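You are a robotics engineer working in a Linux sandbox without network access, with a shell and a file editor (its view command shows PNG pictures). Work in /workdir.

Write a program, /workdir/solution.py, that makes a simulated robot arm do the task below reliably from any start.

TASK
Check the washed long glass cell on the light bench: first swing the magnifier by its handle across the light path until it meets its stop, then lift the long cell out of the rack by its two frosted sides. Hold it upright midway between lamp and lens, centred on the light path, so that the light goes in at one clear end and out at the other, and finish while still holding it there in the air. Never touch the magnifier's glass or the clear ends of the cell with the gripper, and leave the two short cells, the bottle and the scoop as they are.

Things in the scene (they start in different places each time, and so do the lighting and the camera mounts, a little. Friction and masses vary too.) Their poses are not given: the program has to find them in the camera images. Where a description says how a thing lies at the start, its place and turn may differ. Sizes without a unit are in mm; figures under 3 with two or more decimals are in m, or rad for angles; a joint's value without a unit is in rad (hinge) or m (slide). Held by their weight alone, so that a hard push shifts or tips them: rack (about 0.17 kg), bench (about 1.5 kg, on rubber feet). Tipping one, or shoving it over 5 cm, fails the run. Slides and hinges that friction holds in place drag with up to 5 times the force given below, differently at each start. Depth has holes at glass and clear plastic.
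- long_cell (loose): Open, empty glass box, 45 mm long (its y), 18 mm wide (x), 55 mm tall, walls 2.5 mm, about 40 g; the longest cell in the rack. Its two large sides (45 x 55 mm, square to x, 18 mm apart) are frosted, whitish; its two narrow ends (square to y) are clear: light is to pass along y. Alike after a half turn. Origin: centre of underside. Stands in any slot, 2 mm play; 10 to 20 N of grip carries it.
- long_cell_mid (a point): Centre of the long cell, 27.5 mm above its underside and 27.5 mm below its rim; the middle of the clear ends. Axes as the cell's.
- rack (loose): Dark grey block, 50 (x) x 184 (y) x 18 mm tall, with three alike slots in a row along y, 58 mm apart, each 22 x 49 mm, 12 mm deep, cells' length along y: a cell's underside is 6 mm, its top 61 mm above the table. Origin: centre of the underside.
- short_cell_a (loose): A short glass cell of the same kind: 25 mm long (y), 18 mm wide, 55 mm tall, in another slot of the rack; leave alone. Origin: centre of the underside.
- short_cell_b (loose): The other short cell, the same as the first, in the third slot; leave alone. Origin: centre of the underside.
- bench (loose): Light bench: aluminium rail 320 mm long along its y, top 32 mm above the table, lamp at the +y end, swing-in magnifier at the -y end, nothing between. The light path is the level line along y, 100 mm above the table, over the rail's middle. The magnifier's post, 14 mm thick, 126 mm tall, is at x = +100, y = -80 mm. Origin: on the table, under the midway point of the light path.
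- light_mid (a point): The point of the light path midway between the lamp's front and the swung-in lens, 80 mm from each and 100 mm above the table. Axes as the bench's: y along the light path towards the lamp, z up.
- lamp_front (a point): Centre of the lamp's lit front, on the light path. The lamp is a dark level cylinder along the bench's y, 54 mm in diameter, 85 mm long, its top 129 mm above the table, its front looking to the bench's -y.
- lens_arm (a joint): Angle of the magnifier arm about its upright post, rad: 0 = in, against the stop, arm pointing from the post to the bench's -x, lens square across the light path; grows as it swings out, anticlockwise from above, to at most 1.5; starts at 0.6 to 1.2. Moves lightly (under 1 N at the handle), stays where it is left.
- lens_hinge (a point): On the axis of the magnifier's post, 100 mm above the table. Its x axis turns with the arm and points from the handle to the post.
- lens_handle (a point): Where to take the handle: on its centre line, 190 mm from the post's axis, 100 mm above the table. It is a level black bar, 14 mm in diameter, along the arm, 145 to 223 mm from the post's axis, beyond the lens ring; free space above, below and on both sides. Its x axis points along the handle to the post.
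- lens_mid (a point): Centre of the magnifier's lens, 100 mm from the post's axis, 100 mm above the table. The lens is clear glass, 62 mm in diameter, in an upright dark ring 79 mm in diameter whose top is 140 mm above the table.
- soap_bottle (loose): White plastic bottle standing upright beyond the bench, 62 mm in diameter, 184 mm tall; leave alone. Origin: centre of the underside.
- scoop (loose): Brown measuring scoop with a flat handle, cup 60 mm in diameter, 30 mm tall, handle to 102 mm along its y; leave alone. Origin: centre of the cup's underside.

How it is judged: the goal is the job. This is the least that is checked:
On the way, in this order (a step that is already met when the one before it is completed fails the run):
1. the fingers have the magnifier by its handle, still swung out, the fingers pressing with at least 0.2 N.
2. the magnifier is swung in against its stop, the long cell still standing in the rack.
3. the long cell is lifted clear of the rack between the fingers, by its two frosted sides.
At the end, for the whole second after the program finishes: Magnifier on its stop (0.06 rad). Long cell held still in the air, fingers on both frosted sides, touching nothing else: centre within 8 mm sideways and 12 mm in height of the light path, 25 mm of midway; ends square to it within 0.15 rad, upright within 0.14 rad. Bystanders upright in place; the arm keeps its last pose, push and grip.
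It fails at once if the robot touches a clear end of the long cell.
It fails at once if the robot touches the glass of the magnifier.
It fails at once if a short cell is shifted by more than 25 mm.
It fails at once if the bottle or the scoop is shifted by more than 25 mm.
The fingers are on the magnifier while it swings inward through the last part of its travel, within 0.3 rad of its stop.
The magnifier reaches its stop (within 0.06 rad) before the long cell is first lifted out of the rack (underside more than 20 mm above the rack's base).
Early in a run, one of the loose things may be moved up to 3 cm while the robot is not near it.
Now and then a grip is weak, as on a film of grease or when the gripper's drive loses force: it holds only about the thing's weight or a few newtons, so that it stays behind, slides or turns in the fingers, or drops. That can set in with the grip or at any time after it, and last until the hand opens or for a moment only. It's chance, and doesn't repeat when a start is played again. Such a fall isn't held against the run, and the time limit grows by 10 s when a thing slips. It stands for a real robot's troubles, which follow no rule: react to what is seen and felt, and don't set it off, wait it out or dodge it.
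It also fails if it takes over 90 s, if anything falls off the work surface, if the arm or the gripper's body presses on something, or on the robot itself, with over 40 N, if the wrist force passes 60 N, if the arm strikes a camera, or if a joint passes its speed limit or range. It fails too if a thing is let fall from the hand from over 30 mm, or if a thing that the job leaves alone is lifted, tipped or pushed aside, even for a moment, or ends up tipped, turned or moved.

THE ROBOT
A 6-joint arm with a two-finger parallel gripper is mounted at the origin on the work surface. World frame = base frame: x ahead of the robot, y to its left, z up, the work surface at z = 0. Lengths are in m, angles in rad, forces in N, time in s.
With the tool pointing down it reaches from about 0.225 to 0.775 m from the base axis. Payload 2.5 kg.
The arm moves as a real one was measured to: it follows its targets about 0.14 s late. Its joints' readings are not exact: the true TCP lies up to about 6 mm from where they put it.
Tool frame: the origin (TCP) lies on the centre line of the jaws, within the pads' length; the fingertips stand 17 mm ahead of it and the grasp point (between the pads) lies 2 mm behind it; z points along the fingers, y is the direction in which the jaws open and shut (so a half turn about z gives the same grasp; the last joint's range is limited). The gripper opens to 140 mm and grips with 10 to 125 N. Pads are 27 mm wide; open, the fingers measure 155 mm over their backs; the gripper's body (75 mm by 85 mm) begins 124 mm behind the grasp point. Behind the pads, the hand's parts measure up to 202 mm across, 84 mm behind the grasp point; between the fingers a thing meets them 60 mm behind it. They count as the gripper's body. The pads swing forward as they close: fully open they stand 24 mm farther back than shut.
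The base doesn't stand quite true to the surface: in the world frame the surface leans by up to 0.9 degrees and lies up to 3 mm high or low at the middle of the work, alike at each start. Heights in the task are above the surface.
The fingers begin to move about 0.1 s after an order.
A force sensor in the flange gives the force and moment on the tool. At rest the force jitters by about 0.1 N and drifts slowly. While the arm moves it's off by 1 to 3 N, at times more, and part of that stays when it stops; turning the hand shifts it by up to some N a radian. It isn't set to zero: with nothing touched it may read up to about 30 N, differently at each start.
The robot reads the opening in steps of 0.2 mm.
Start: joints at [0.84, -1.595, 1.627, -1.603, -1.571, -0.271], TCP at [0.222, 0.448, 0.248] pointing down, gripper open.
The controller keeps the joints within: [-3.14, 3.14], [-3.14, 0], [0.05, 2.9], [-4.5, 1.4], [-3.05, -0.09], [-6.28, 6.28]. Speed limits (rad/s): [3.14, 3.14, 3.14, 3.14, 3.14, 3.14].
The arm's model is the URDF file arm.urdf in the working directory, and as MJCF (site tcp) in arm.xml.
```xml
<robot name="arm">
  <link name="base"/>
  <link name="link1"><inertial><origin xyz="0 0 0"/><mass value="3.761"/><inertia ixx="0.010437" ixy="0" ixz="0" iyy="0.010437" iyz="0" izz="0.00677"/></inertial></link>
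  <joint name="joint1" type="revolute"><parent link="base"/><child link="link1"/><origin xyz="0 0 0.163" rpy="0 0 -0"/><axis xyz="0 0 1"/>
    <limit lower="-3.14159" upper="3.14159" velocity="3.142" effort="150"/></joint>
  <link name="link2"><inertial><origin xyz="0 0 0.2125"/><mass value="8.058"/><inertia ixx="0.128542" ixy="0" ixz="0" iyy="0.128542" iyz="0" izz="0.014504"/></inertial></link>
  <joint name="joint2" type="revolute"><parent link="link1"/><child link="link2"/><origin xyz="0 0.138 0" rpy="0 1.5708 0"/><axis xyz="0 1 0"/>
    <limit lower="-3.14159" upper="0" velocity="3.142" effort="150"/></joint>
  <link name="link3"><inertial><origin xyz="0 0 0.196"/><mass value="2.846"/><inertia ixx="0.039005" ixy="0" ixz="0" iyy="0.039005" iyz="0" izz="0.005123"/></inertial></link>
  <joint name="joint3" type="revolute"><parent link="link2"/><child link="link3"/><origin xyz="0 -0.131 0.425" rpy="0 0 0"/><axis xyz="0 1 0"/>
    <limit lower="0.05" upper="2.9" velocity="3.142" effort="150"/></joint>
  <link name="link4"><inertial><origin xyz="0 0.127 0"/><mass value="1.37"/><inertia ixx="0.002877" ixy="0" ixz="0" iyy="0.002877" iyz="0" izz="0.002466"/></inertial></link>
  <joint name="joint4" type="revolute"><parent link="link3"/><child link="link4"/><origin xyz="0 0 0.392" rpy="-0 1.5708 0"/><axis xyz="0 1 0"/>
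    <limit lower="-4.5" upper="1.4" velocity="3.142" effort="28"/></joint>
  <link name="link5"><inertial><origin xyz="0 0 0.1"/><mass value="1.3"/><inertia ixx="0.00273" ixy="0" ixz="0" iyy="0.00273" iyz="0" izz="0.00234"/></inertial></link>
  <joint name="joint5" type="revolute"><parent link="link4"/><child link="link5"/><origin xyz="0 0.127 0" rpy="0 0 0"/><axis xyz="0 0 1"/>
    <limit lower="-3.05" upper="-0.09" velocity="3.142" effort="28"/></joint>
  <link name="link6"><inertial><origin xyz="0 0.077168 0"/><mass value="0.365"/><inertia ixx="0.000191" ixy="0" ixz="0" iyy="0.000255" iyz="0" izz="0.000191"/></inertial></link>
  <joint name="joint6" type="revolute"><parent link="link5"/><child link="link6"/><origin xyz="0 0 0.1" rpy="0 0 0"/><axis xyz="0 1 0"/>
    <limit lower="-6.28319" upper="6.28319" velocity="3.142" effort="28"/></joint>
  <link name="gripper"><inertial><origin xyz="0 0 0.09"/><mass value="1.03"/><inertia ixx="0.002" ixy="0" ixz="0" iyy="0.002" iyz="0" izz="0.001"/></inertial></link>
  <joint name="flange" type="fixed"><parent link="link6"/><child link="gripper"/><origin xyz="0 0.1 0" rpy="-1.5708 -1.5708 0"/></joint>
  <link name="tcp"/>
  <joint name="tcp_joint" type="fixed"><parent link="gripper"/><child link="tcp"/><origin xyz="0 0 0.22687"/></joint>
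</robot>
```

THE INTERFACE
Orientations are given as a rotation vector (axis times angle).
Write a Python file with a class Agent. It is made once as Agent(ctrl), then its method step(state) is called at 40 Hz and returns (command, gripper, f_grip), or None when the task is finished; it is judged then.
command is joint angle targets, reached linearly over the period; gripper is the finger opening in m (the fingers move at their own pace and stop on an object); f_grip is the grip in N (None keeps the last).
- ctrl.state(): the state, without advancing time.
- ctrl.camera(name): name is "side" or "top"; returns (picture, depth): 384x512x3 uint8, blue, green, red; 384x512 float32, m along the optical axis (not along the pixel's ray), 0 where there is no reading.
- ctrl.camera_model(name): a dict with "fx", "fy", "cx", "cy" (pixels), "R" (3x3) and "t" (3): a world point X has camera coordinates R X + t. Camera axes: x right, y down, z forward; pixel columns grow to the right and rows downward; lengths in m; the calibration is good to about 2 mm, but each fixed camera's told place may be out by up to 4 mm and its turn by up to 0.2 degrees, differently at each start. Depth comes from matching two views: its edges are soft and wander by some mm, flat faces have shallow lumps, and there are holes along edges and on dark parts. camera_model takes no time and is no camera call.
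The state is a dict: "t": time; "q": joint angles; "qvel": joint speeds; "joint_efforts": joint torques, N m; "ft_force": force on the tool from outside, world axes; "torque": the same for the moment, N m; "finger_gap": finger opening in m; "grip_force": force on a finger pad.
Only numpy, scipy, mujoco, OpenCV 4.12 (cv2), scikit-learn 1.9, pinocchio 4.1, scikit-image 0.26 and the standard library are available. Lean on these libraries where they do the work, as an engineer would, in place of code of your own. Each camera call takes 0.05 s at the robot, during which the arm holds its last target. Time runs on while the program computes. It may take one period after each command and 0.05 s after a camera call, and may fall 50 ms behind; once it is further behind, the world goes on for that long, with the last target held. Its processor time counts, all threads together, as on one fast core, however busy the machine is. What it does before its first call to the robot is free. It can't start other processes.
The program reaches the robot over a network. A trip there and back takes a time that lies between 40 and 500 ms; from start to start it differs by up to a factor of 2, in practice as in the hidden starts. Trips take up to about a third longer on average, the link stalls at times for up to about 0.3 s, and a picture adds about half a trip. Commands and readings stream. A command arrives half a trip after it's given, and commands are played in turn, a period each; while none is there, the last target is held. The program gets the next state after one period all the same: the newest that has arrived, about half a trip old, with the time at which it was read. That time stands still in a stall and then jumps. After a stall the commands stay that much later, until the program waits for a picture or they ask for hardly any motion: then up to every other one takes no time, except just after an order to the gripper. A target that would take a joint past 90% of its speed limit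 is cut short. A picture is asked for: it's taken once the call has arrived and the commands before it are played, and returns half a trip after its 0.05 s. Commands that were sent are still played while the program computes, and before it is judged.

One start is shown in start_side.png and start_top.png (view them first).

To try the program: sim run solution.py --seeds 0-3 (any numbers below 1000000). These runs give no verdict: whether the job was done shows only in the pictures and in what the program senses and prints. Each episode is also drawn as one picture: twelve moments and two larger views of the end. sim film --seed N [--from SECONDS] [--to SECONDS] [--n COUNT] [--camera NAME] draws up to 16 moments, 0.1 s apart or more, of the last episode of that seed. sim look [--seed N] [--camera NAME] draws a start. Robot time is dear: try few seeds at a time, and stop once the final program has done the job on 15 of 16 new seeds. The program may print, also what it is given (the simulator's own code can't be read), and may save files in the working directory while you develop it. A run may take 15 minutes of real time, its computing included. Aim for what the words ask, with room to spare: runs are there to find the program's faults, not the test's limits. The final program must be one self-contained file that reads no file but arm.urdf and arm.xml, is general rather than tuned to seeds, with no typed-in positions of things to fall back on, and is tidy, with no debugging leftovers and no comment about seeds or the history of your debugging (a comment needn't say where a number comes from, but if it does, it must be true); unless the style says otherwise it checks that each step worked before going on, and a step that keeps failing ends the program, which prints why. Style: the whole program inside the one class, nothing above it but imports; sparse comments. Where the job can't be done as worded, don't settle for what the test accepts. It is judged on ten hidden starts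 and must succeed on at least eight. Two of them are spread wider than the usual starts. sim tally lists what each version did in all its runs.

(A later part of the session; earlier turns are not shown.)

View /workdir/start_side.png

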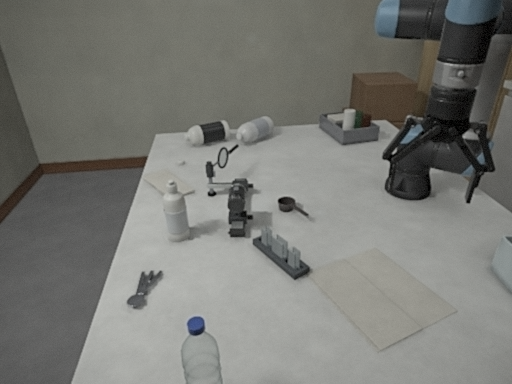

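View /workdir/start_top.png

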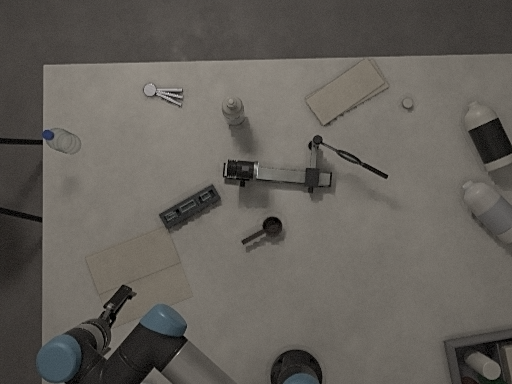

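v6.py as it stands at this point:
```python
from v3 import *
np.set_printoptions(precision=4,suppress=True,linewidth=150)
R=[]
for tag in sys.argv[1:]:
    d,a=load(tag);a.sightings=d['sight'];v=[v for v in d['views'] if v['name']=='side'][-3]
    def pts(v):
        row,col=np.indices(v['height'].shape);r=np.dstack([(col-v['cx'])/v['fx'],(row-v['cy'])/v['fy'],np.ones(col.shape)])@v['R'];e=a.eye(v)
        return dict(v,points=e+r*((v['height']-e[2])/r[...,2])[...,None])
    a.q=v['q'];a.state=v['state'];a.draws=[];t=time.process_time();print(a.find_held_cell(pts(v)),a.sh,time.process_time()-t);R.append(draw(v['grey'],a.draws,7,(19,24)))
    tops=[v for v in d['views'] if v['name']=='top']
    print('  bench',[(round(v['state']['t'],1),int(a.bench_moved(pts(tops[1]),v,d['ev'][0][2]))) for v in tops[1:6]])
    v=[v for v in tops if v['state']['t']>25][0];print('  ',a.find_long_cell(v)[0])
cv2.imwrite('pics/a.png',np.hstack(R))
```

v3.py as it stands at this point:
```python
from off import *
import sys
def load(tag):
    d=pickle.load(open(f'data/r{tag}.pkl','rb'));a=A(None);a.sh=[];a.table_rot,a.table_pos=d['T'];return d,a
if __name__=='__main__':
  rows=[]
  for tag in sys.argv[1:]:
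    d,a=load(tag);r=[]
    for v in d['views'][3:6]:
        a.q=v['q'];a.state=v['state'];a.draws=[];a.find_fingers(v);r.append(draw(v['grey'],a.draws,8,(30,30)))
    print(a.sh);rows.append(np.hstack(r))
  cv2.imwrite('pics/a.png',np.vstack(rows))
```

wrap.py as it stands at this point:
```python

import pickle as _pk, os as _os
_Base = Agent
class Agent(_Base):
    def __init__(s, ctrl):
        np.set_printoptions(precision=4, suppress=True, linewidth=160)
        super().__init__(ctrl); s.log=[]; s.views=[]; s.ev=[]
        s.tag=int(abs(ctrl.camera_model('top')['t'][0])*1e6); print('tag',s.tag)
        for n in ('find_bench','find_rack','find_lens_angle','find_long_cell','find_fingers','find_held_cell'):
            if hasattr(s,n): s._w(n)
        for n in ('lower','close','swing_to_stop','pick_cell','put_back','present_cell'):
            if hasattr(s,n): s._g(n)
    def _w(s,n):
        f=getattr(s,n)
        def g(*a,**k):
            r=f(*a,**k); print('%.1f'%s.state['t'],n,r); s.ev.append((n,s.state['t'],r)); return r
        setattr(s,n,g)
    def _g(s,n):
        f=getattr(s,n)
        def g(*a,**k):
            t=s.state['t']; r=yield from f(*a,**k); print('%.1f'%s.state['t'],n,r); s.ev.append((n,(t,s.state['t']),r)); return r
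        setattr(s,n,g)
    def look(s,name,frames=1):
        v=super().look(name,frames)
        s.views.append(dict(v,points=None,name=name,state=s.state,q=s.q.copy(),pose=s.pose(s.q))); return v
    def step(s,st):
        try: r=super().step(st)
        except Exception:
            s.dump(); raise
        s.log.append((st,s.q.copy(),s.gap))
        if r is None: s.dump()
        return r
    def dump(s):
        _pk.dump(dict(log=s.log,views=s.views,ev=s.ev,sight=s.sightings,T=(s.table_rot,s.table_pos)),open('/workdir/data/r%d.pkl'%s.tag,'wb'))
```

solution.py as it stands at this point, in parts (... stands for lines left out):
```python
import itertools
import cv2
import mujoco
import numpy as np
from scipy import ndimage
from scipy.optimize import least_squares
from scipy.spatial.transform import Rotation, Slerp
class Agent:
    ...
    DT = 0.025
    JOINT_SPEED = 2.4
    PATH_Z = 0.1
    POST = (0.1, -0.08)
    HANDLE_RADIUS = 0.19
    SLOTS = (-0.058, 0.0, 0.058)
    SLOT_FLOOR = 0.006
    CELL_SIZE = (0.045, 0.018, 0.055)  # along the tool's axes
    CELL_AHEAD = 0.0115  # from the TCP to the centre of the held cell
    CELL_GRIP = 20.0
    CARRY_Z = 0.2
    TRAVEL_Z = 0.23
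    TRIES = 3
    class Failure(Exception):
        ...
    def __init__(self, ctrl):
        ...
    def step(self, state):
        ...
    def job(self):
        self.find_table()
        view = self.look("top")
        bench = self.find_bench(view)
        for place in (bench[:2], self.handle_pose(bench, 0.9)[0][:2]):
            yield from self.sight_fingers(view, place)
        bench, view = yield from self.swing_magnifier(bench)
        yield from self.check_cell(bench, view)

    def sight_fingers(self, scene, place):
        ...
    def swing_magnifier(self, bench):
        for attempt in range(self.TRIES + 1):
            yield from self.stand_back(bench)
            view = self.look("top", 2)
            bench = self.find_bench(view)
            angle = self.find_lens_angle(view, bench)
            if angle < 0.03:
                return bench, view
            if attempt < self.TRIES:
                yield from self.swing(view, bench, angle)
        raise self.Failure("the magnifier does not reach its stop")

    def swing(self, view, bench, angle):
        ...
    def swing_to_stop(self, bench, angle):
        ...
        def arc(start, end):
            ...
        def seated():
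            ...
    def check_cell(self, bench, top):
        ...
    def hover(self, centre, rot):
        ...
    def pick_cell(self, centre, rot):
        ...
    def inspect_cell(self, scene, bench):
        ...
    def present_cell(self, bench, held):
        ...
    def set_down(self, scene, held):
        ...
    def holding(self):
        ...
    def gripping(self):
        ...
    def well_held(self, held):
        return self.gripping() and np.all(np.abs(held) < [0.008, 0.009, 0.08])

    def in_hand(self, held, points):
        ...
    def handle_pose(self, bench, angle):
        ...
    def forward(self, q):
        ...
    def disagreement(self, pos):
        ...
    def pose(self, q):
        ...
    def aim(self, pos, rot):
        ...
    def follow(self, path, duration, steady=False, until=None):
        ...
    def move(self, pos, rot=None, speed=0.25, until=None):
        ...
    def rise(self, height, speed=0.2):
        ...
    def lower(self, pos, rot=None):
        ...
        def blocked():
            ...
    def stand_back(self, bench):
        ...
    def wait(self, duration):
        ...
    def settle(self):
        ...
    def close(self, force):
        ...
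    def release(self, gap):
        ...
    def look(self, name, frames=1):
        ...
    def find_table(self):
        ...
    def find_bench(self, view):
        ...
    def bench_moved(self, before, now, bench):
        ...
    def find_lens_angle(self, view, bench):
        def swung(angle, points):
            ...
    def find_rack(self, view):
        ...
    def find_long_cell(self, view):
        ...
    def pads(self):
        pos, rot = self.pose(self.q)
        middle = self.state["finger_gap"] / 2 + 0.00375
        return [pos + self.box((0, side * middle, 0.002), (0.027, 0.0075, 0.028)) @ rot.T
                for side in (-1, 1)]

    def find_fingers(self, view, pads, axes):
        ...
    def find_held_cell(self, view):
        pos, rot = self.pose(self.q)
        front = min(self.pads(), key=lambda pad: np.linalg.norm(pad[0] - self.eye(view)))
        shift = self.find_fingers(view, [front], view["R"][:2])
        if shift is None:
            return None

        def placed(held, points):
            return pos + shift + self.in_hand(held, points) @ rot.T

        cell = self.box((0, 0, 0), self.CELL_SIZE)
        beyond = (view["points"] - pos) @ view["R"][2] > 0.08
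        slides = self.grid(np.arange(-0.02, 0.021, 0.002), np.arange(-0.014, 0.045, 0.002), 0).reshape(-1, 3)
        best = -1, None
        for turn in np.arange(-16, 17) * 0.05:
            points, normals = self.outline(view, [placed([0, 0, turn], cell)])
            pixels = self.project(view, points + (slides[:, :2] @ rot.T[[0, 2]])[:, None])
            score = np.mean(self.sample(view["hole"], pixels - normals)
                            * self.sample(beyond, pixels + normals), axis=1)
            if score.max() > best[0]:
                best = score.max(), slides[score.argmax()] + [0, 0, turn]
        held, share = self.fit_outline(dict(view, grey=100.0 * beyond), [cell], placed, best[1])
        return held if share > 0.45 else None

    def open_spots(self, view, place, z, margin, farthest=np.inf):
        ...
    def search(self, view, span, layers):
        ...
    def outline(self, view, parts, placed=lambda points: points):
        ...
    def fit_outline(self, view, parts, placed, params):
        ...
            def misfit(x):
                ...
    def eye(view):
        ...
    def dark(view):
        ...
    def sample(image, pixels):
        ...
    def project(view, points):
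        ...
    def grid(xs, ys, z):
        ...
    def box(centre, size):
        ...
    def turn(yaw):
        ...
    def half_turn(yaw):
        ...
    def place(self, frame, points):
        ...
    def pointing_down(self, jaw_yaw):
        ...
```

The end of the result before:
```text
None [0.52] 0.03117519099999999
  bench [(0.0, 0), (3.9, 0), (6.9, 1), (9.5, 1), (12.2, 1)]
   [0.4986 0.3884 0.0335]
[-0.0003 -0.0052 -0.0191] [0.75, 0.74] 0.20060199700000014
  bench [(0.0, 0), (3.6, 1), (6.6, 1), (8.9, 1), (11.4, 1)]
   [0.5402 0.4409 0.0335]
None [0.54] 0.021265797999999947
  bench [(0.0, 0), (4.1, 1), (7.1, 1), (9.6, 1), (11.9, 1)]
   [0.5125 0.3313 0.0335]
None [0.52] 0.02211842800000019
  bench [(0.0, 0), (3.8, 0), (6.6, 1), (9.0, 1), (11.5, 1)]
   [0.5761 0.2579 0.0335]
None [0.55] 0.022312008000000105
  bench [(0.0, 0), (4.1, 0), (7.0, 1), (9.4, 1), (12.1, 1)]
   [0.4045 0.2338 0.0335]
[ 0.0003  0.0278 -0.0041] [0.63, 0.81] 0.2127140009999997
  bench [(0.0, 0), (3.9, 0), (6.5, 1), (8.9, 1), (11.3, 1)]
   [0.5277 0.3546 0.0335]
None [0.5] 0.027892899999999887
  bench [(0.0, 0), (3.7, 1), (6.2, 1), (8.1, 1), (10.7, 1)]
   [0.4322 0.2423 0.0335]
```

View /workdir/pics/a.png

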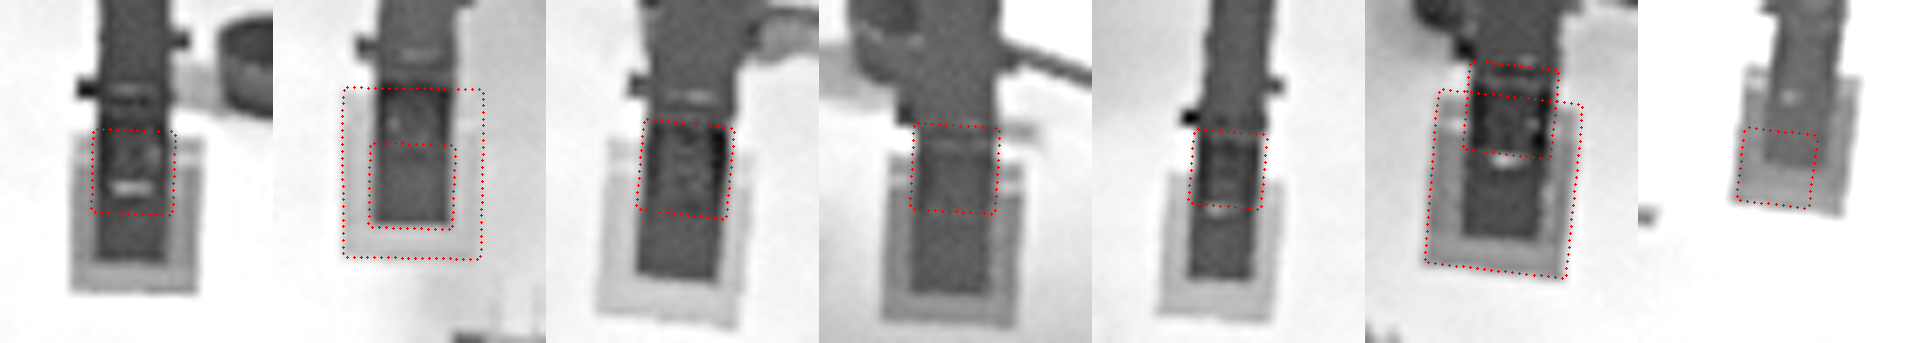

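```bash
cd /workdir; python - <<'E'
s=open('solution.py').read()
s=s.replace('''        shift = self.find_fingers(view, [front], view["R"][:2])
''','''        behind = (view["points"] - pos) @ view["R"][2]
        hand, beyond = np.abs(behind) < 0.06, behind > 0.08
        shift = self.find_fingers(dict(view, grey=100.0 * ~hand), [front], view["R"][:2])
''').replace('''        beyond = (view["points"] - pos) @ view["R"][2] > 0.08
''','')
open('solution.py','w').write(s)
E
python v6.py 97234 63776 86706 84246 83664 62652 52335 | grep -v '^  '
```

View /workdir/pics/a.png

```text
[-0.0014 -0.0049  0.0098] [0.69, 0.88] 0.19202897399999985
[ 0.     -0.0034 -0.0191] [0.75, 0.74] 0.19263028400000004
[ 0.0018 -0.0024 -0.001 ] [0.77, 0.85] 0.20651029899999984
[-0.0005 -0.0059 -0.0001] [0.75, 0.86] 0.19504183500000005
[ 0.0004 -0.0021 -0.0096] [0.75, 0.8] 0.17241492599999964
[ 0.0012 -0.0043 -0.0042] [0.75, 0.82] 0.2042757390000003
[0.0004 0.0004 0.0044] [0.78, 0.83] 0.17138238599999944
```

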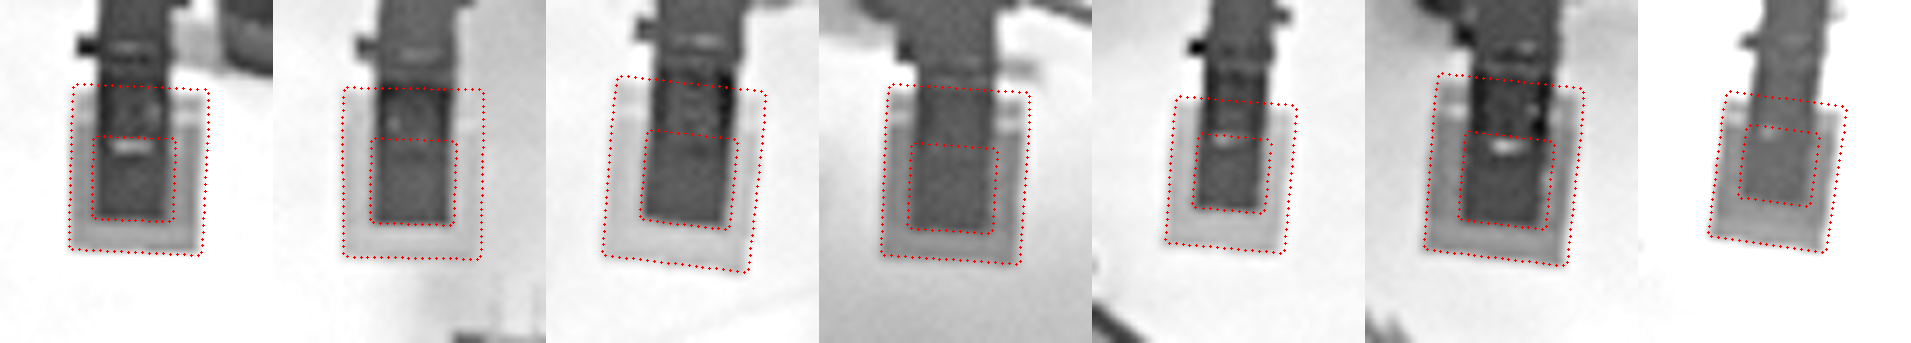

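```bash
cd /workdir; python - <<'E'
s=open('solution.py').read()
def rep(a,b):
    global s
    assert a in s,a
    s=s.replace(a,b)
rep("side * middle, 0.002)","side * middle, 0.003)")
rep("np.all(np.abs(held) < [0.008, 0.009, 0.08])","np.all(np.abs(held) < [0.008, 0.007, 0.08])")
rep('''        return held if share > 0.45 else None
''','''        # A cell cannot slide upwards: that reading is the arm's own error in height.
        held[1] = max(held[1], 0)
        return held if share > 0.45 else None
''')
open('solution.py','w').write(s)
w=open('wrap.py').read()
w=w.replace("'put_back'","'set_down','inspect_cell'").replace("'find_held_cell'","'find_held_cell','bench_moved'").replace("'close',","")
w=w.replace("if r is None: s.dump()","if r is None:\n            print('end',st['t'],st['finger_gap'],st['grip_force']); s.look('side'); s.look('top'); s.dump()")
w=w.replace("points=None","points=v['points'].astype('f4')")
open('wrap.py','w').write(w)
E
cat > ev.py <<'E'
from v3 import *
import glob,os
np.set_printoptions(precision=1,suppress=True,linewidth=150)
R=[]
for f in sorted(glob.glob('data/r*.pkl'),key=os.path.getmtime):
    d,a=load(f[6:-4]);a.sightings=d['sight'];S=[v for v in d['views'] if v['name']=='side'];T=[v for v in d['views'] if v['name']=='top']
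    try:
        b=[e[2] for e in d['ev'] if e[0]=='find_bench'][-1];r0=[e[2] for e in d['ev'] if e[0]=='find_rack'][0]
        v=S[1];ax=v['R'][:2];t=np.linspace(0,6.283,24,endpoint=False);a.draws=[]
        ring=a.place(b,np.c_[.0395*np.cos(t),0*t-.08,.1+.0395*np.sin(t)])
        sb=a.find_fingers(v,[ring],ax);im0=draw(v['grey'],a.draws,5,(24,24))
        v=S[-1];a.q=v['q'];a.state=v['state'];pos,rot=a.pose(a.q);a.draws=[]
        mid=.0087+.006
        parts=[pos+a.box((0,s*mid,-.033),(.027,.012,.03))@rot.T for s in(-1,1)]
        beh=(v['points']-pos)@v['R'][2]
        sf=Agent.fit_outline(a,dict(v,grey=100.*~(abs(beh+.01)<.04)),parts,lambda s,p:p+[s[0],0,0]+sb*[0,1,1],[sb[0]])[0]
        sg=a.fit_outline(v,parts,lambda s,p:p+[s[0],0,0]+sb*[0,1,1],[sb[0]])[0]
        im1=draw(v['grey'],a.draws,5,(24,24))
        v=S[-2];a.q=v['q'];a.state=v['state'];pos,rot=a.pose(a.q)
        front=min(a.pads(),key=lambda p:np.linalg.norm(p[0]-a.eye(v)));si=a.find_fingers(dict(v,grey=100.*~(abs((v['points']-pos)@v['R'][2])<.06)),[front],ax)
        a.draws=[];r1=a.fit_outline(T[-1],[a.box((0,0,.009),(.05,.184,.018))],a.place,r0)[0];im2=draw(T[-1]['grey'],a.draws,3,(40,40))[:245,:245]
        print(f[6:-4],'lateral mm (depth,grey)',(sf-sb[0])*1e3,(sg-sb[0])*1e3,'inspect-vs-ring (x,up)',(si-sb)@ax.T*[-1e3,-1e3],'rack moved',(r1-r0)*1e3,'minforce',round(min(l[0]['grip_force'] for l in d['log'][-200:]),1))
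        R.append(np.vstack([im0,im1,im2]))
    except Exception as e: print(f,'ERR',repr(e))
R+=[R[0]*0]*(-len(R)%8)
cv2.imwrite('pics/a.png',np.vstack([np.hstack(R[i:i+8]) for i in range(0,len(R),8)]))
E
rm data/r*.pkl; cat solution.py wrap.py > dev.py; sim run dev.py --seeds 7-14 | grep -v drawn; python ev.py
```

View /workdir/pics/a.png

```text
seed 7: ran (48.88 s, 2.2 s of it while the program computed)
  peaks (forces smoothed over 0.04 s; joint_speed as a share of its limit): {'wrist_N': 4.53, 'joint_speed': 0.51}
  printed:
    tag 80570
    0.0 find_bench [ 0.4572 -0.0376  6.0389]
    4.4 find_fingers [-0.0015 -0.0014  0.    ]
    6.7 find_fingers [-0.      0.0008  0.    ]
    8.9 find_bench [ 0.4435 -0.045   6.0378]
    8.9 find_lens_angle 0.7035476807691862
    11.4 bench_moved False
    14.0 lower True
    23.1 swing_to_stop None
    26.8 find_bench [ 0.4426 -0.043   6.0277]
    26.8 find_lens_angle 0.008349774496659551
    26.8 find_rack [0.535  0.288  3.0586]
    26.8 find_long_cell (array([0.5302, 0.2302, 0.0335]), array([[ 0.0829,  0.9966,  0.    ],
           [ 0.9966, -0.0829,  0.    ],
           [ 0.    ,  0.    , -1.    ]]))
    30.9 find_fingers [-0.001  -0.0017  0.    ]
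    35.4 lower True
    38.0 pick_cell True
    41.1 find_fingers [ 0.001   0.0008 -0.0015]
    41.1 find_held_cell [ 0.0002  0.     -0.014 ]
    41.1 inspect_cell [ 0.0002  0.     -0.014 ]
    46.5 lower True
    46.8 present_cell True
    end 46.8167 0.017384 21.919535100460052
seed 8: ran (47.01 s, 2.26 s of it while the program computed)
  peaks (forces smoothed over 0.04 s; joint_speed as a share of its limit): {'wrist_N': 4.4, 'joint_speed': 0.54}
  printed:
    tag 52335
    0.0 find_bench [0.5991 0.0882 0.0068]
    4.4 find_fingers [-0.0005 -0.0009  0.    ]
    6.3 find_fingers [ 0.0002 -0.0003  0.    ]
    9.0 find_bench [ 0.615   0.0901 -0.0005]
    9.0 find_lens_angle 0.7028927335668146
    11.9 bench_moved False
    14.3 lower True
    21.8 swing_to_stop None
    25.4 find_bench [ 0.6139  0.0917 -0.01  ]
    25.4 find_lens_angle 0.004588695481250323
    25.4 find_rack [0.4351 0.3002 3.0926]
    25.4 find_long_cell (array([0.4322, 0.2423, 0.0335]), array([[ 0.049 ,  0.9988,  0.    ],
           [ 0.9988, -0.049 ,  0.    ],
           [ 0.    ,  0.    , -1.    ]]))
    29.1 find_fingers [-0.0001 -0.0016  0.    ]
    33.6 lower True
    36.3 pick_cell True
    39.2 find_fingers [-0.0033 -0.0012  0.0027]
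    39.2 find_held_cell [-0.0015  0.0029 -0.0262]
    39.2 inspect_cell [-0.0015  0.0029 -0.0262]
    44.5 lower True
    44.8 present_cell True
    end 44.7917 0.017172 22.283126413822174
seed 9: ran (49.58 s, 2.22 s of it while the program computed)
  peaks (forces smoothed over 0.04 s; joint_speed as a share of its limit): {'wrist_N': 5.34, 'joint_speed': 0.47}
  printed:
    tag 93712
    0.0 find_bench [ 0.5085 -0.1734  0.0031]
    4.9 find_fingers [0.0043 0.0008 0.    ]
    7.2 find_fingers [-0.0004  0.0023  0.    ]
    9.7 find_bench [ 0.5266 -0.1658  0.0075]
    9.7 find_lens_angle 1.0715737546731365
    12.9 bench_moved False
    15.2 lower True
    22.3 swing_to_stop None
    25.8 find_bench [ 0.5245 -0.1635 -0.0091]
    25.8 find_lens_angle 0.00014042404381343294
    25.8 find_rack [0.4967 0.3961 0.4992]
    25.8 find_long_cell (array([0.469 , 0.4471, 0.0335]), array([[-0.4787,  0.878 ,  0.    ],
           [ 0.878 ,  0.4787,  0.    ],
           [ 0.    ,  0.    , -1.    ]]))
    30.6 find_fingers [ 0.0006 -0.0012  0.    ]
    35.5 lower True
    38.1 pick_cell True
    41.7 find_fingers [-0.0023  0.0034 -0.006 ]
    41.7 find_held_cell [-0.0003  0.     -0.0203]
    41.7 inspect_cell [-0.0003  0.     -0.0203]
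    47.1 lower True
    47.4 present_cell True
    end 47.4167 0.017384 21.721063256263733
seed 10: ran (50.83 s, 2.23 s of it while the program computed)
  peaks (forces smoothed over 0.04 s; joint_speed as a share of its limit): {'wrist_N': 5.13, 'joint_speed': 0.59}
  printed:
    tag 55487
    0.0 find_bench [ 0.5208 -0.105   6.0048]
    4.7 find_fingers [-0.0012  0.0008  0.    ]
    7.0 find_fingers [-0.0002  0.0009  0.    ]
    9.5 find_bench [ 0.5275 -0.1248  6.0032]
    9.5 find_lens_angle 1.1148055573570912
    12.8 bench_moved False
    15.3 lower True
    24.2 swing_to_stop None
    28.3 find_bench [ 0.5264 -0.1215  5.9822]
    28.3 find_lens_angle 0.0037374627259486866
    28.3 find_rack [0.4528 0.2301 2.9378]
    28.3 find_long_cell (array([0.4411, 0.1733, 0.0335]), array([[ 0.2024,  0.9793,  0.    ],
           [ 0.9793, -0.2024,  0.    ],
           [ 0.    ,  0.    , -1.    ]]))
    32.3 find_fingers [ 0.0007 -0.0017  0.    ]
    37.1 lower True
    39.8 pick_cell True
    42.7 find_fingers [-0.0014  0.002  -0.0035]
    42.7 find_held_cell [ 0.0027  0.     -0.0136]
    42.7 inspect_cell [ 0.0027  0.     -0.0136]
    48.1 lower True
    48.4 present_cell True
    end 48.4 0.017172 23.261728584766388
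seed 11: ran (51.52 s, 2.13 s of it while the program computed)
  peaks (forces smoothed over 0.04 s; joint_speed as a share of its limit): {'wrist_N': 4.93, 'joint_speed': 0.48}
  printed:
    tag 98026
    0.0 find_bench [ 0.5145 -0.1332  5.9534]
    5.1 find_fingers [-0.0048 -0.0017  0.    ]
    7.7 find_fingers [0.0004 0.0021 0.    ]
    10.4 find_bench [ 0.5059 -0.1075  5.9568]
    10.4 find_lens_angle 0.9360040278211781
    13.3 bench_moved False
    15.7 lower True
    24.2 swing_to_stop None
    28.2 find_bench [ 0.5048 -0.104   5.9301]
    28.2 find_lens_angle 0.007788319796438682
    28.2 find_rack [0.4051 0.4619 2.9232]
    28.2 find_long_cell (array([0.4177, 0.5185, 0.0335]), array([[ 0.2166,  0.9763,  0.    ],
           [ 0.9763, -0.2166,  0.    ],
           [ 0.    ,  0.    , -1.    ]]))
    33.2 find_fingers [-0.0025 -0.0019  0.    ]
    38.1 lower True
    40.9 pick_cell True
    43.8 find_fingers [ 0.0067 -0.0001 -0.0011]
    43.8 find_held_cell [-0.0017  0.      0.0048]
    43.8 inspect_cell [-0.0017  0.      0.0048]
    49.0 lower True
    49.3 present_cell True
    end 49.275 0.017384 21.739968359470367
seed 12: ran (46.5 s, 2.22 s of it while the program computed)
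  peaks (forces smoothed over 0.04 s; joint_speed as a share of its limit): {'wrist_N': 5.32, 'joint_speed': 0.54}
  printed:
    tag 71808
    0.0 find_bench [0.4582 0.064  6.0032]
    4.2 find_fingers [0.     0.0026 0.    ]
    6.6 find_fingers [-0.0005  0.0009  0.    ]
    8.6 find_bench [0.4454 0.0729 6.0012]
    8.6 find_lens_angle 1.1848509869918769
    11.2 bench_moved False
    13.6 lower True
    21.6 swing_to_stop None
    25.5 find_bench [0.4437 0.0748 5.9827]
    25.5 find_lens_angle 0.016232448471978477
    25.5 find_rack [0.6021 0.2411 2.8211]
    25.5 find_long_cell (array([0.5839, 0.186 , 0.0335]), array([[ 0.3151,  0.9491,  0.    ],
           [ 0.9491, -0.3151,  0.    ],
           [ 0.    ,  0.    , -1.    ]]))
    29.3 find_fingers [-0.     -0.0013  0.    ]
    33.8 lower True
    36.4 pick_cell True
    39.0 find_fingers [ 0.0015 -0.0006  0.001 ]
    39.0 find_held_cell [-0.0021  0.      0.0032]
    39.0 inspect_cell [-0.0021  0.      0.0032]
    44.0 lower True
    44.3 present_cell True
    end 44.325 0.017172 25.244075059890747
seed 13: ran (46.13 s, 2.12 s of it while the program computed)
  peaks (forces smoothed over 0.04 s; joint_speed as a share of its limit): {'wrist_N': 5.11, 'joint_speed': 0.53}
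  printed:
    tag 89548
    0.0 find_bench [ 0.5902 -0.1192  6.0559]
    4.4 find_fingers [0.0016 0.0013 0.    ]
    6.3 find_fingers [0.0002 0.0003 0.    ]
    8.7 find_bench [ 0.584  -0.1462  6.0563]
    8.7 find_lens_angle 1.0717288421721032
    11.8 bench_moved False
    14.1 lower True
    21.1 swing_to_stop None
    25.0 find_bench [ 0.582  -0.1425  6.0352]
    25.0 find_lens_angle 0.0037149244402300942
    25.0 find_rack [0.4351 0.2646 0.0086]
    25.0 find_long_cell (array([0.4351, 0.2646, 0.0335]), array([[-0.0086,  1.    ,  0.    ],
           [ 1.    ,  0.0086,  0.    ],
           [ 0.    ,  0.    , -1.    ]]))
    28.7 find_fingers [-0.001  -0.0008  0.    ]
    33.1 lower True
    35.8 pick_cell True
    38.7 find_fingers [-0.0047  0.0001  0.0003]
    38.7 find_held_cell [0.0016 0.0008 0.0005]
    38.7 inspect_cell [0.0016 0.0008 0.0005]
    43.8 lower True
    44.1 present_cell True
    end 44.1333 0.017172 21.92529648542404
seed 14: ran (49.36 s, 2.17 s of it while the program computed)
  peaks (forces smoothed over 0.04 s; joint_speed as a share of its limit): {'wrist_N': 5.58, 'joint_speed': 0.48}
  printed:
    tag 62420
    0.0 find_bench [0.4922 0.0182 0.0326]
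    4.4 find_fingers [-0.0032  0.0032  0.    ]
    6.7 find_fingers [ 0.0002 -0.0002  0.    ]
    9.1 find_bench [0.5134 0.0128 0.0367]
    9.1 find_lens_angle 1.1445087765815751
    12.2 bench_moved False
    14.6 lower True
    23.1 swing_to_stop None
    26.7 find_bench [0.5108 0.0148 0.0144]
    26.7 find_lens_angle 0.013097165263885307
    26.7 find_rack [0.6117 0.3099 0.1895]
    26.7 find_long_cell (array([0.6226, 0.2529, 0.0335]), array([[-0.1883,  0.9821,  0.    ],
           [ 0.9821,  0.1883,  0.    ],
           [ 0.    ,  0.    , -1.    ]]))
    30.7 find_fingers [-0.0008 -0.0012  0.    ]
    35.3 lower True
    38.0 pick_cell True
    41.3 find_fingers [ 0.0034  0.     -0.0004]
    41.3 find_held_cell [-0.0028  0.     -0.0169]
    41.3 inspect_cell [-0.0028  0.     -0.0169]
    46.9 lower True
    47.2 present_cell True
    end 47.1833 0.017172 25.38463532924652
8 run
52335 lateral mm (depth,grey) [-3.3] [-2.] inspect-vs-ring (x,up) [-2.7  3.5] rack moved [0.3 0.  0.6] minforce 22.3
data/r52335.pkl ERR ValueError('all the input array dimensions except for the concatenation axis must match exactly, but along dimension 1, the array at index 0 has size 245 and the array at index 2 has size 243')
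80570 lateral mm (depth,grey) [-3.1] [-1.8] inspect-vs-ring (x,up) [-2.8 -0.8] rack moved [-0.2 -0.2 -1.5] minforce 21.9
data/r80570.pkl ERR ValueError('all the input array dimensions except for the concatenation axis must match exactly, but along dimension 1, the array at index 0 has size 245 and the array at index 2 has size 243')
93712 lateral mm (depth,grey) [-3.9] [-2.] inspect-vs-ring (x,up) [-3.1 -2.7] rack moved [ 0.2 -0.3  0.3] minforce 21.7
data/r93712.pkl ERR ValueError('all the input array dimensions except for the concatenation axis must match exactly, but along dimension 1, the array at index 0 has size 245 and the array at index 2 has size 243')
55487 lateral mm (depth,grey) [-3.7] [-2.] inspect-vs-ring (x,up) [-3.1 -0.6] rack moved [ 0.4 -0.2  4.4] minforce 23.2
data/r55487.pkl ERR ValueError('all the input array dimensions except for the concatenation axis must match exactly, but along dimension 1, the array at index 0 has size 245 and the array at index 2 has size 243')
71808 lateral mm (depth,grey) [-3.1] [-1.6] inspect-vs-ring (x,up) [-1.5 -2.3] rack moved [ -1.    0.  -17.9] minforce 25.2
data/r71808.pkl ERR ValueError('all the input array dimensions except for the concatenation axis must match exactly, but along dimension 1, the array at index 0 has size 245 and the array at index 2 has size 243')
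89548 lateral mm (depth,grey) [-2.5] [-1.6] inspect-vs-ring (x,up) [-2.4  1. ] rack moved [0.  0.  0.5] minforce 21.9
data/r89548.pkl ERR ValueError('all the input array dimensions except for the concatenation axis must match exactly, but along dimension 1, the array at index 0 has size 245 and the array at index 2 has size 243')
98026 lateral mm (depth,grey) [-4.2] [-2.7] inspect-vs-ring (x,up) [-3.1 -0.8] rack moved [-2.  -1.   3.9] minforce 21.7
data/r98026.pkl ERR ValueError('all the input array dimensions except for the concatenation axis must match exactly, but along dimension 1, the array at index 0 has size 245 and the array at index 2 has size 243')
62420 lateral mm (depth,grey) [-3.1] [-2.1] inspect-vs-ring (x,up) [-2.  -2.3] rack moved [ -3.7   0.6 -26.2] minforce 25.3
data/r62420.pkl ERR ValueError('all the input array dimensions except for the concatenation axis must match exactly, but along dimension 1, the array at index 0 has size 245 and the array at index 2 has size 243')
Traceback (most recent call last):
  File "/workdir/ev.py", line 25, in <module>
    R+=[R[0]*0]*(-len(R)%8)
        ~^^^
IndexError: list index out of range
```

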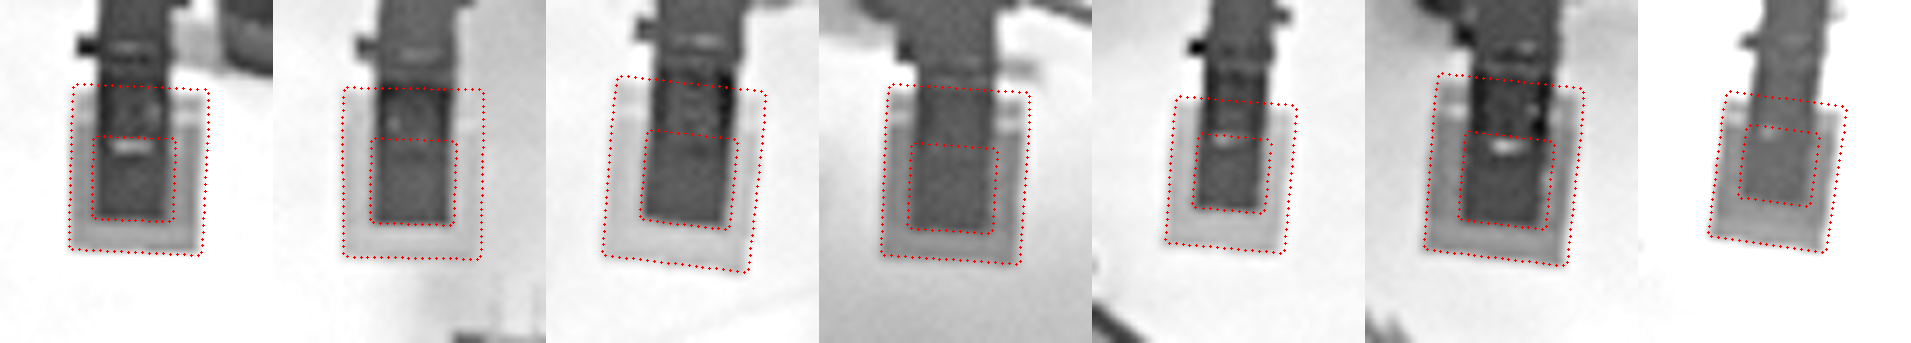

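```bash
cd /workdir; sed -i 's/a.draws,3,(40,40))\[:245,:245\]/a.draws,3,(41,41))[:245,:245]/' ev.py; python ev.py >/dev/null; python - <<'E'
from v3 import *
import glob
np.set_printoptions(precision=3,suppress=True,linewidth=150)
for f in glob.glob('data/r*.pkl'):
    d,a=load(f[6:-4]);print(f,[(s.round(2),(h*1e3).round(1)) for s,h in d['sight']],Rotation.from_matrix(d['T'][0]).as_rotvec()*1e3 if (Rotation:=__import__('solution').Rotation) else 0)
E
cat > cal.py <<'E'

import pickle as _pk
_B=Agent
class Agent(_B):
    def job(s):
        np.set_printoptions(precision=1,suppress=True)
        s.find_table(); top=s.look('top'); eye=s.eye(top); out=[]
        for p in [(.38,.5),(.62,.45),(.62,.33),(.38,.1),(.38,-.3),(.6,-.4)]:
            spot=np.array([*p,.23]); lean=np.arctan2(spot[1]-eye[1],eye[2]-spot[2])
            yield from s.move(spot,Rotation.from_rotvec([lean+.6,0,0]).as_matrix()@s.pointing_down(0)); yield from s.settle()
            r=[s.find_fingers(s.look('top'),s.pads(),np.eye(3)[:2])]
            v=s.look('side'); r.append(s.find_fingers(v,s.pads(),v['R'][:2]))
            for z in (.23,.13):
                if z<.2 and p[1]<0: continue
                yield from s.move([*p,z],s.pointing_down(0)); yield from s.settle()
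                v=s.look('side'); r.append(s.find_fingers(v,s.pads(),v['R'][:2]))
            yield from s.rise(.23)
            print(p,*[None if x is None else x*1e3 for x in r])
        yield from s.stand_back(np.array([.5,0,0]))
        top=s.look('top',2);v=s.look('side');b=s.find_bench(top);r=s.find_rack(top);an=s.find_lens_angle(top,b)
        t=np.linspace(0,6.283,24,endpoint=False);post=s.place(b,[*s.POST,0])
        ring=s.place([*post[:2],b[2]+an],np.c_[.0395*np.cos(t)-.1,0*t,.1+.0395*np.sin(t)])
        print('rack',r*1e3,s.find_fingers(v,[s.place(r,s.box((0,0,.009),(.05,.184,.018)))],v['R'][:2])*1e3,'ring',b*1e3,s.find_fingers(v,[ring],v['R'][:2])*1e3)
E
cat solution.py cal.py > dev2.py; sim run dev2.py --seeds 8,13
```

View /workdir/pics/a.png

```text
data/r89548.pkl [(array([ 0.49, -0.09]), array([1.6, 1.3])), (array([ 0.46, -0.3 ]), array([1.8, 1.6])), (array([0.35, 0.26]), array([0.7, 0.6]))] [13.239 -0.07   0.   ]
data/r62420.pkl [(array([0.57, 0.05]), array([-3.2,  3.2])), (array([ 0.44, -0.2 ]), array([-3.,  3.])), (array([0.5 , 0.26]), array([-4.,  2.]))] [12.204 -1.672  0.   ]
data/r71808.pkl [(array([0.58, 0.06]), array([0. , 2.6])), (array([ 0.35, -0.13]), array([-0.5,  3.6])), (array([0.61, 0.08]), array([-0. ,  1.4]))] [14.046 -1.572  0.   ]
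data/r98026.pkl [(array([ 0.61, -0.11]), array([-4.8, -1.7])), (array([ 0.42, -0.4 ]), array([-4.4,  0.4])), (array([0.34, 0.49]), array([-7.1, -3.1]))] [13.228  0.493  0.   ]
data/r52335.pkl [(array([ 0.49, -0.02]), array([-0.5, -0.9])), (array([ 0.6 , -0.15]), array([-0.3, -1.2])), (array([0.35, 0.24]), array([-0.6, -2.5]))] [12.579 -0.382  0.   ]
data/r55487.pkl [(array([ 0.43, -0.07]), array([-1.2,  0.8])), (array([ 0.38, -0.31]), array([-1.5,  1.7])), (array([0.36, 0.18]), array([-0.6, -0.9]))] [16.138  0.532  0.   ]
data/r80570.pkl [(array([ 0.54, -0.03]), array([-1.5, -1.4])), (array([ 0.39, -0.27]), array([-1.5, -0.5])), (array([0.61, 0.19]), array([-2.5, -3. ]))] [12.877 -1.764  0.   ]
data/r93712.pkl [(array([ 0.6 , -0.13]), array([4.3, 0.8])), (array([ 0.43, -0.37]), array([3.9, 3. ])), (array([0.42, 0.48]), array([4.8, 0.1]))] [14.979 -0.024  0.   ]
seed 8: ran (46.1 s, 0.78 s of it while the program computed)
  peaks (forces smoothed over 0.04 s; joint_speed as a share of its limit): {'wrist_N': 1.1, 'joint_speed': 0.44}
  printed:
    (0.38, 0.5) [-0.4 -2.7  0. ] [-0.4 -0.7  1.4] [-0.4 -0.7  1.4] [-0.9 -1.2  2.3]
    (0.62, 0.45) [ 0.9 -2.7  0. ] [-1.8 -2.3  4.4] [-1.3  2.4 -4.2] [-2.6 -0.4  1.1]
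    (0.62, 0.33) [ 0.3 -3.2  0. ] [-2.1 -0.5  1.2] [-2.  -0.1  0.6] None
    (0.38, 0.1) [-1. -1.  0.] [-1.8 -1.3  2.6] [-2.  -1.   2.1] [-2.9 -1.   2.3]
    (0.38, -0.3) [-1.3  0.1  0. ] [-1.5 -0.5  1.1] [-1.5 -1.   2.1]
    (0.6, -0.4) [-0.4 -0.2  0. ] None [-1.8 -0.2  0.7]
    rack [ 435.   300.1 3090.7] [-1.8  0.1  0.1] ring [615.   90.2  -0.7] [-0.8  0.4 -0.6]
seed 13: ran (44.0 s, 0.8 s of it while the program computed)
  peaks (forces smoothed over 0.04 s; joint_speed as a share of its limit): {'wrist_N': 3.25, 'joint_speed': 0.44}
  printed:
    (0.38, 0.5) [ 0.6 -0.9  0. ] [-1.6 -0.2  0.6] [-1.4  0.1  0. ] [-2.2 -0.3  0.9]
    (0.62, 0.45) [ 1.5 -1.   0. ] [-1.9 -0.3  0.8] [-1.5  1.  -1.6] [-2.6  1.  -1.6]
    (0.62, 0.33) [ 1.5 -0.3  0. ] None [-1.6  1.  -1.6] [-2.8  1.1 -1.7]
    (0.38, 0.1) [0.7 0.6 0. ] [-2.1 -0.7  1.6] [-2.6  0.3 -0.2] [-3.8  0.4 -0.2]
    (0.38, -0.3) [1.4 1.3 0. ] [-0.8 -0.1  0.2] [-0.9  0.3 -0.4]
    (0.6, -0.4) [2.6 1.2 0. ] [-0.9  0.6 -1.1] [-1.1  0.7 -1.2]
    rack [435.1 264.6   9.2] [-4.1  0.9 -1.3] ring [ 584.1 -146.3 6056. ] [-3.9  0.8 -1.1]
seed 8 drawn, picture: /workdir/pics/film_28_8.png
seed 13 drawn, picture: /workdir/pics/film_28_13.png
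2 run
```

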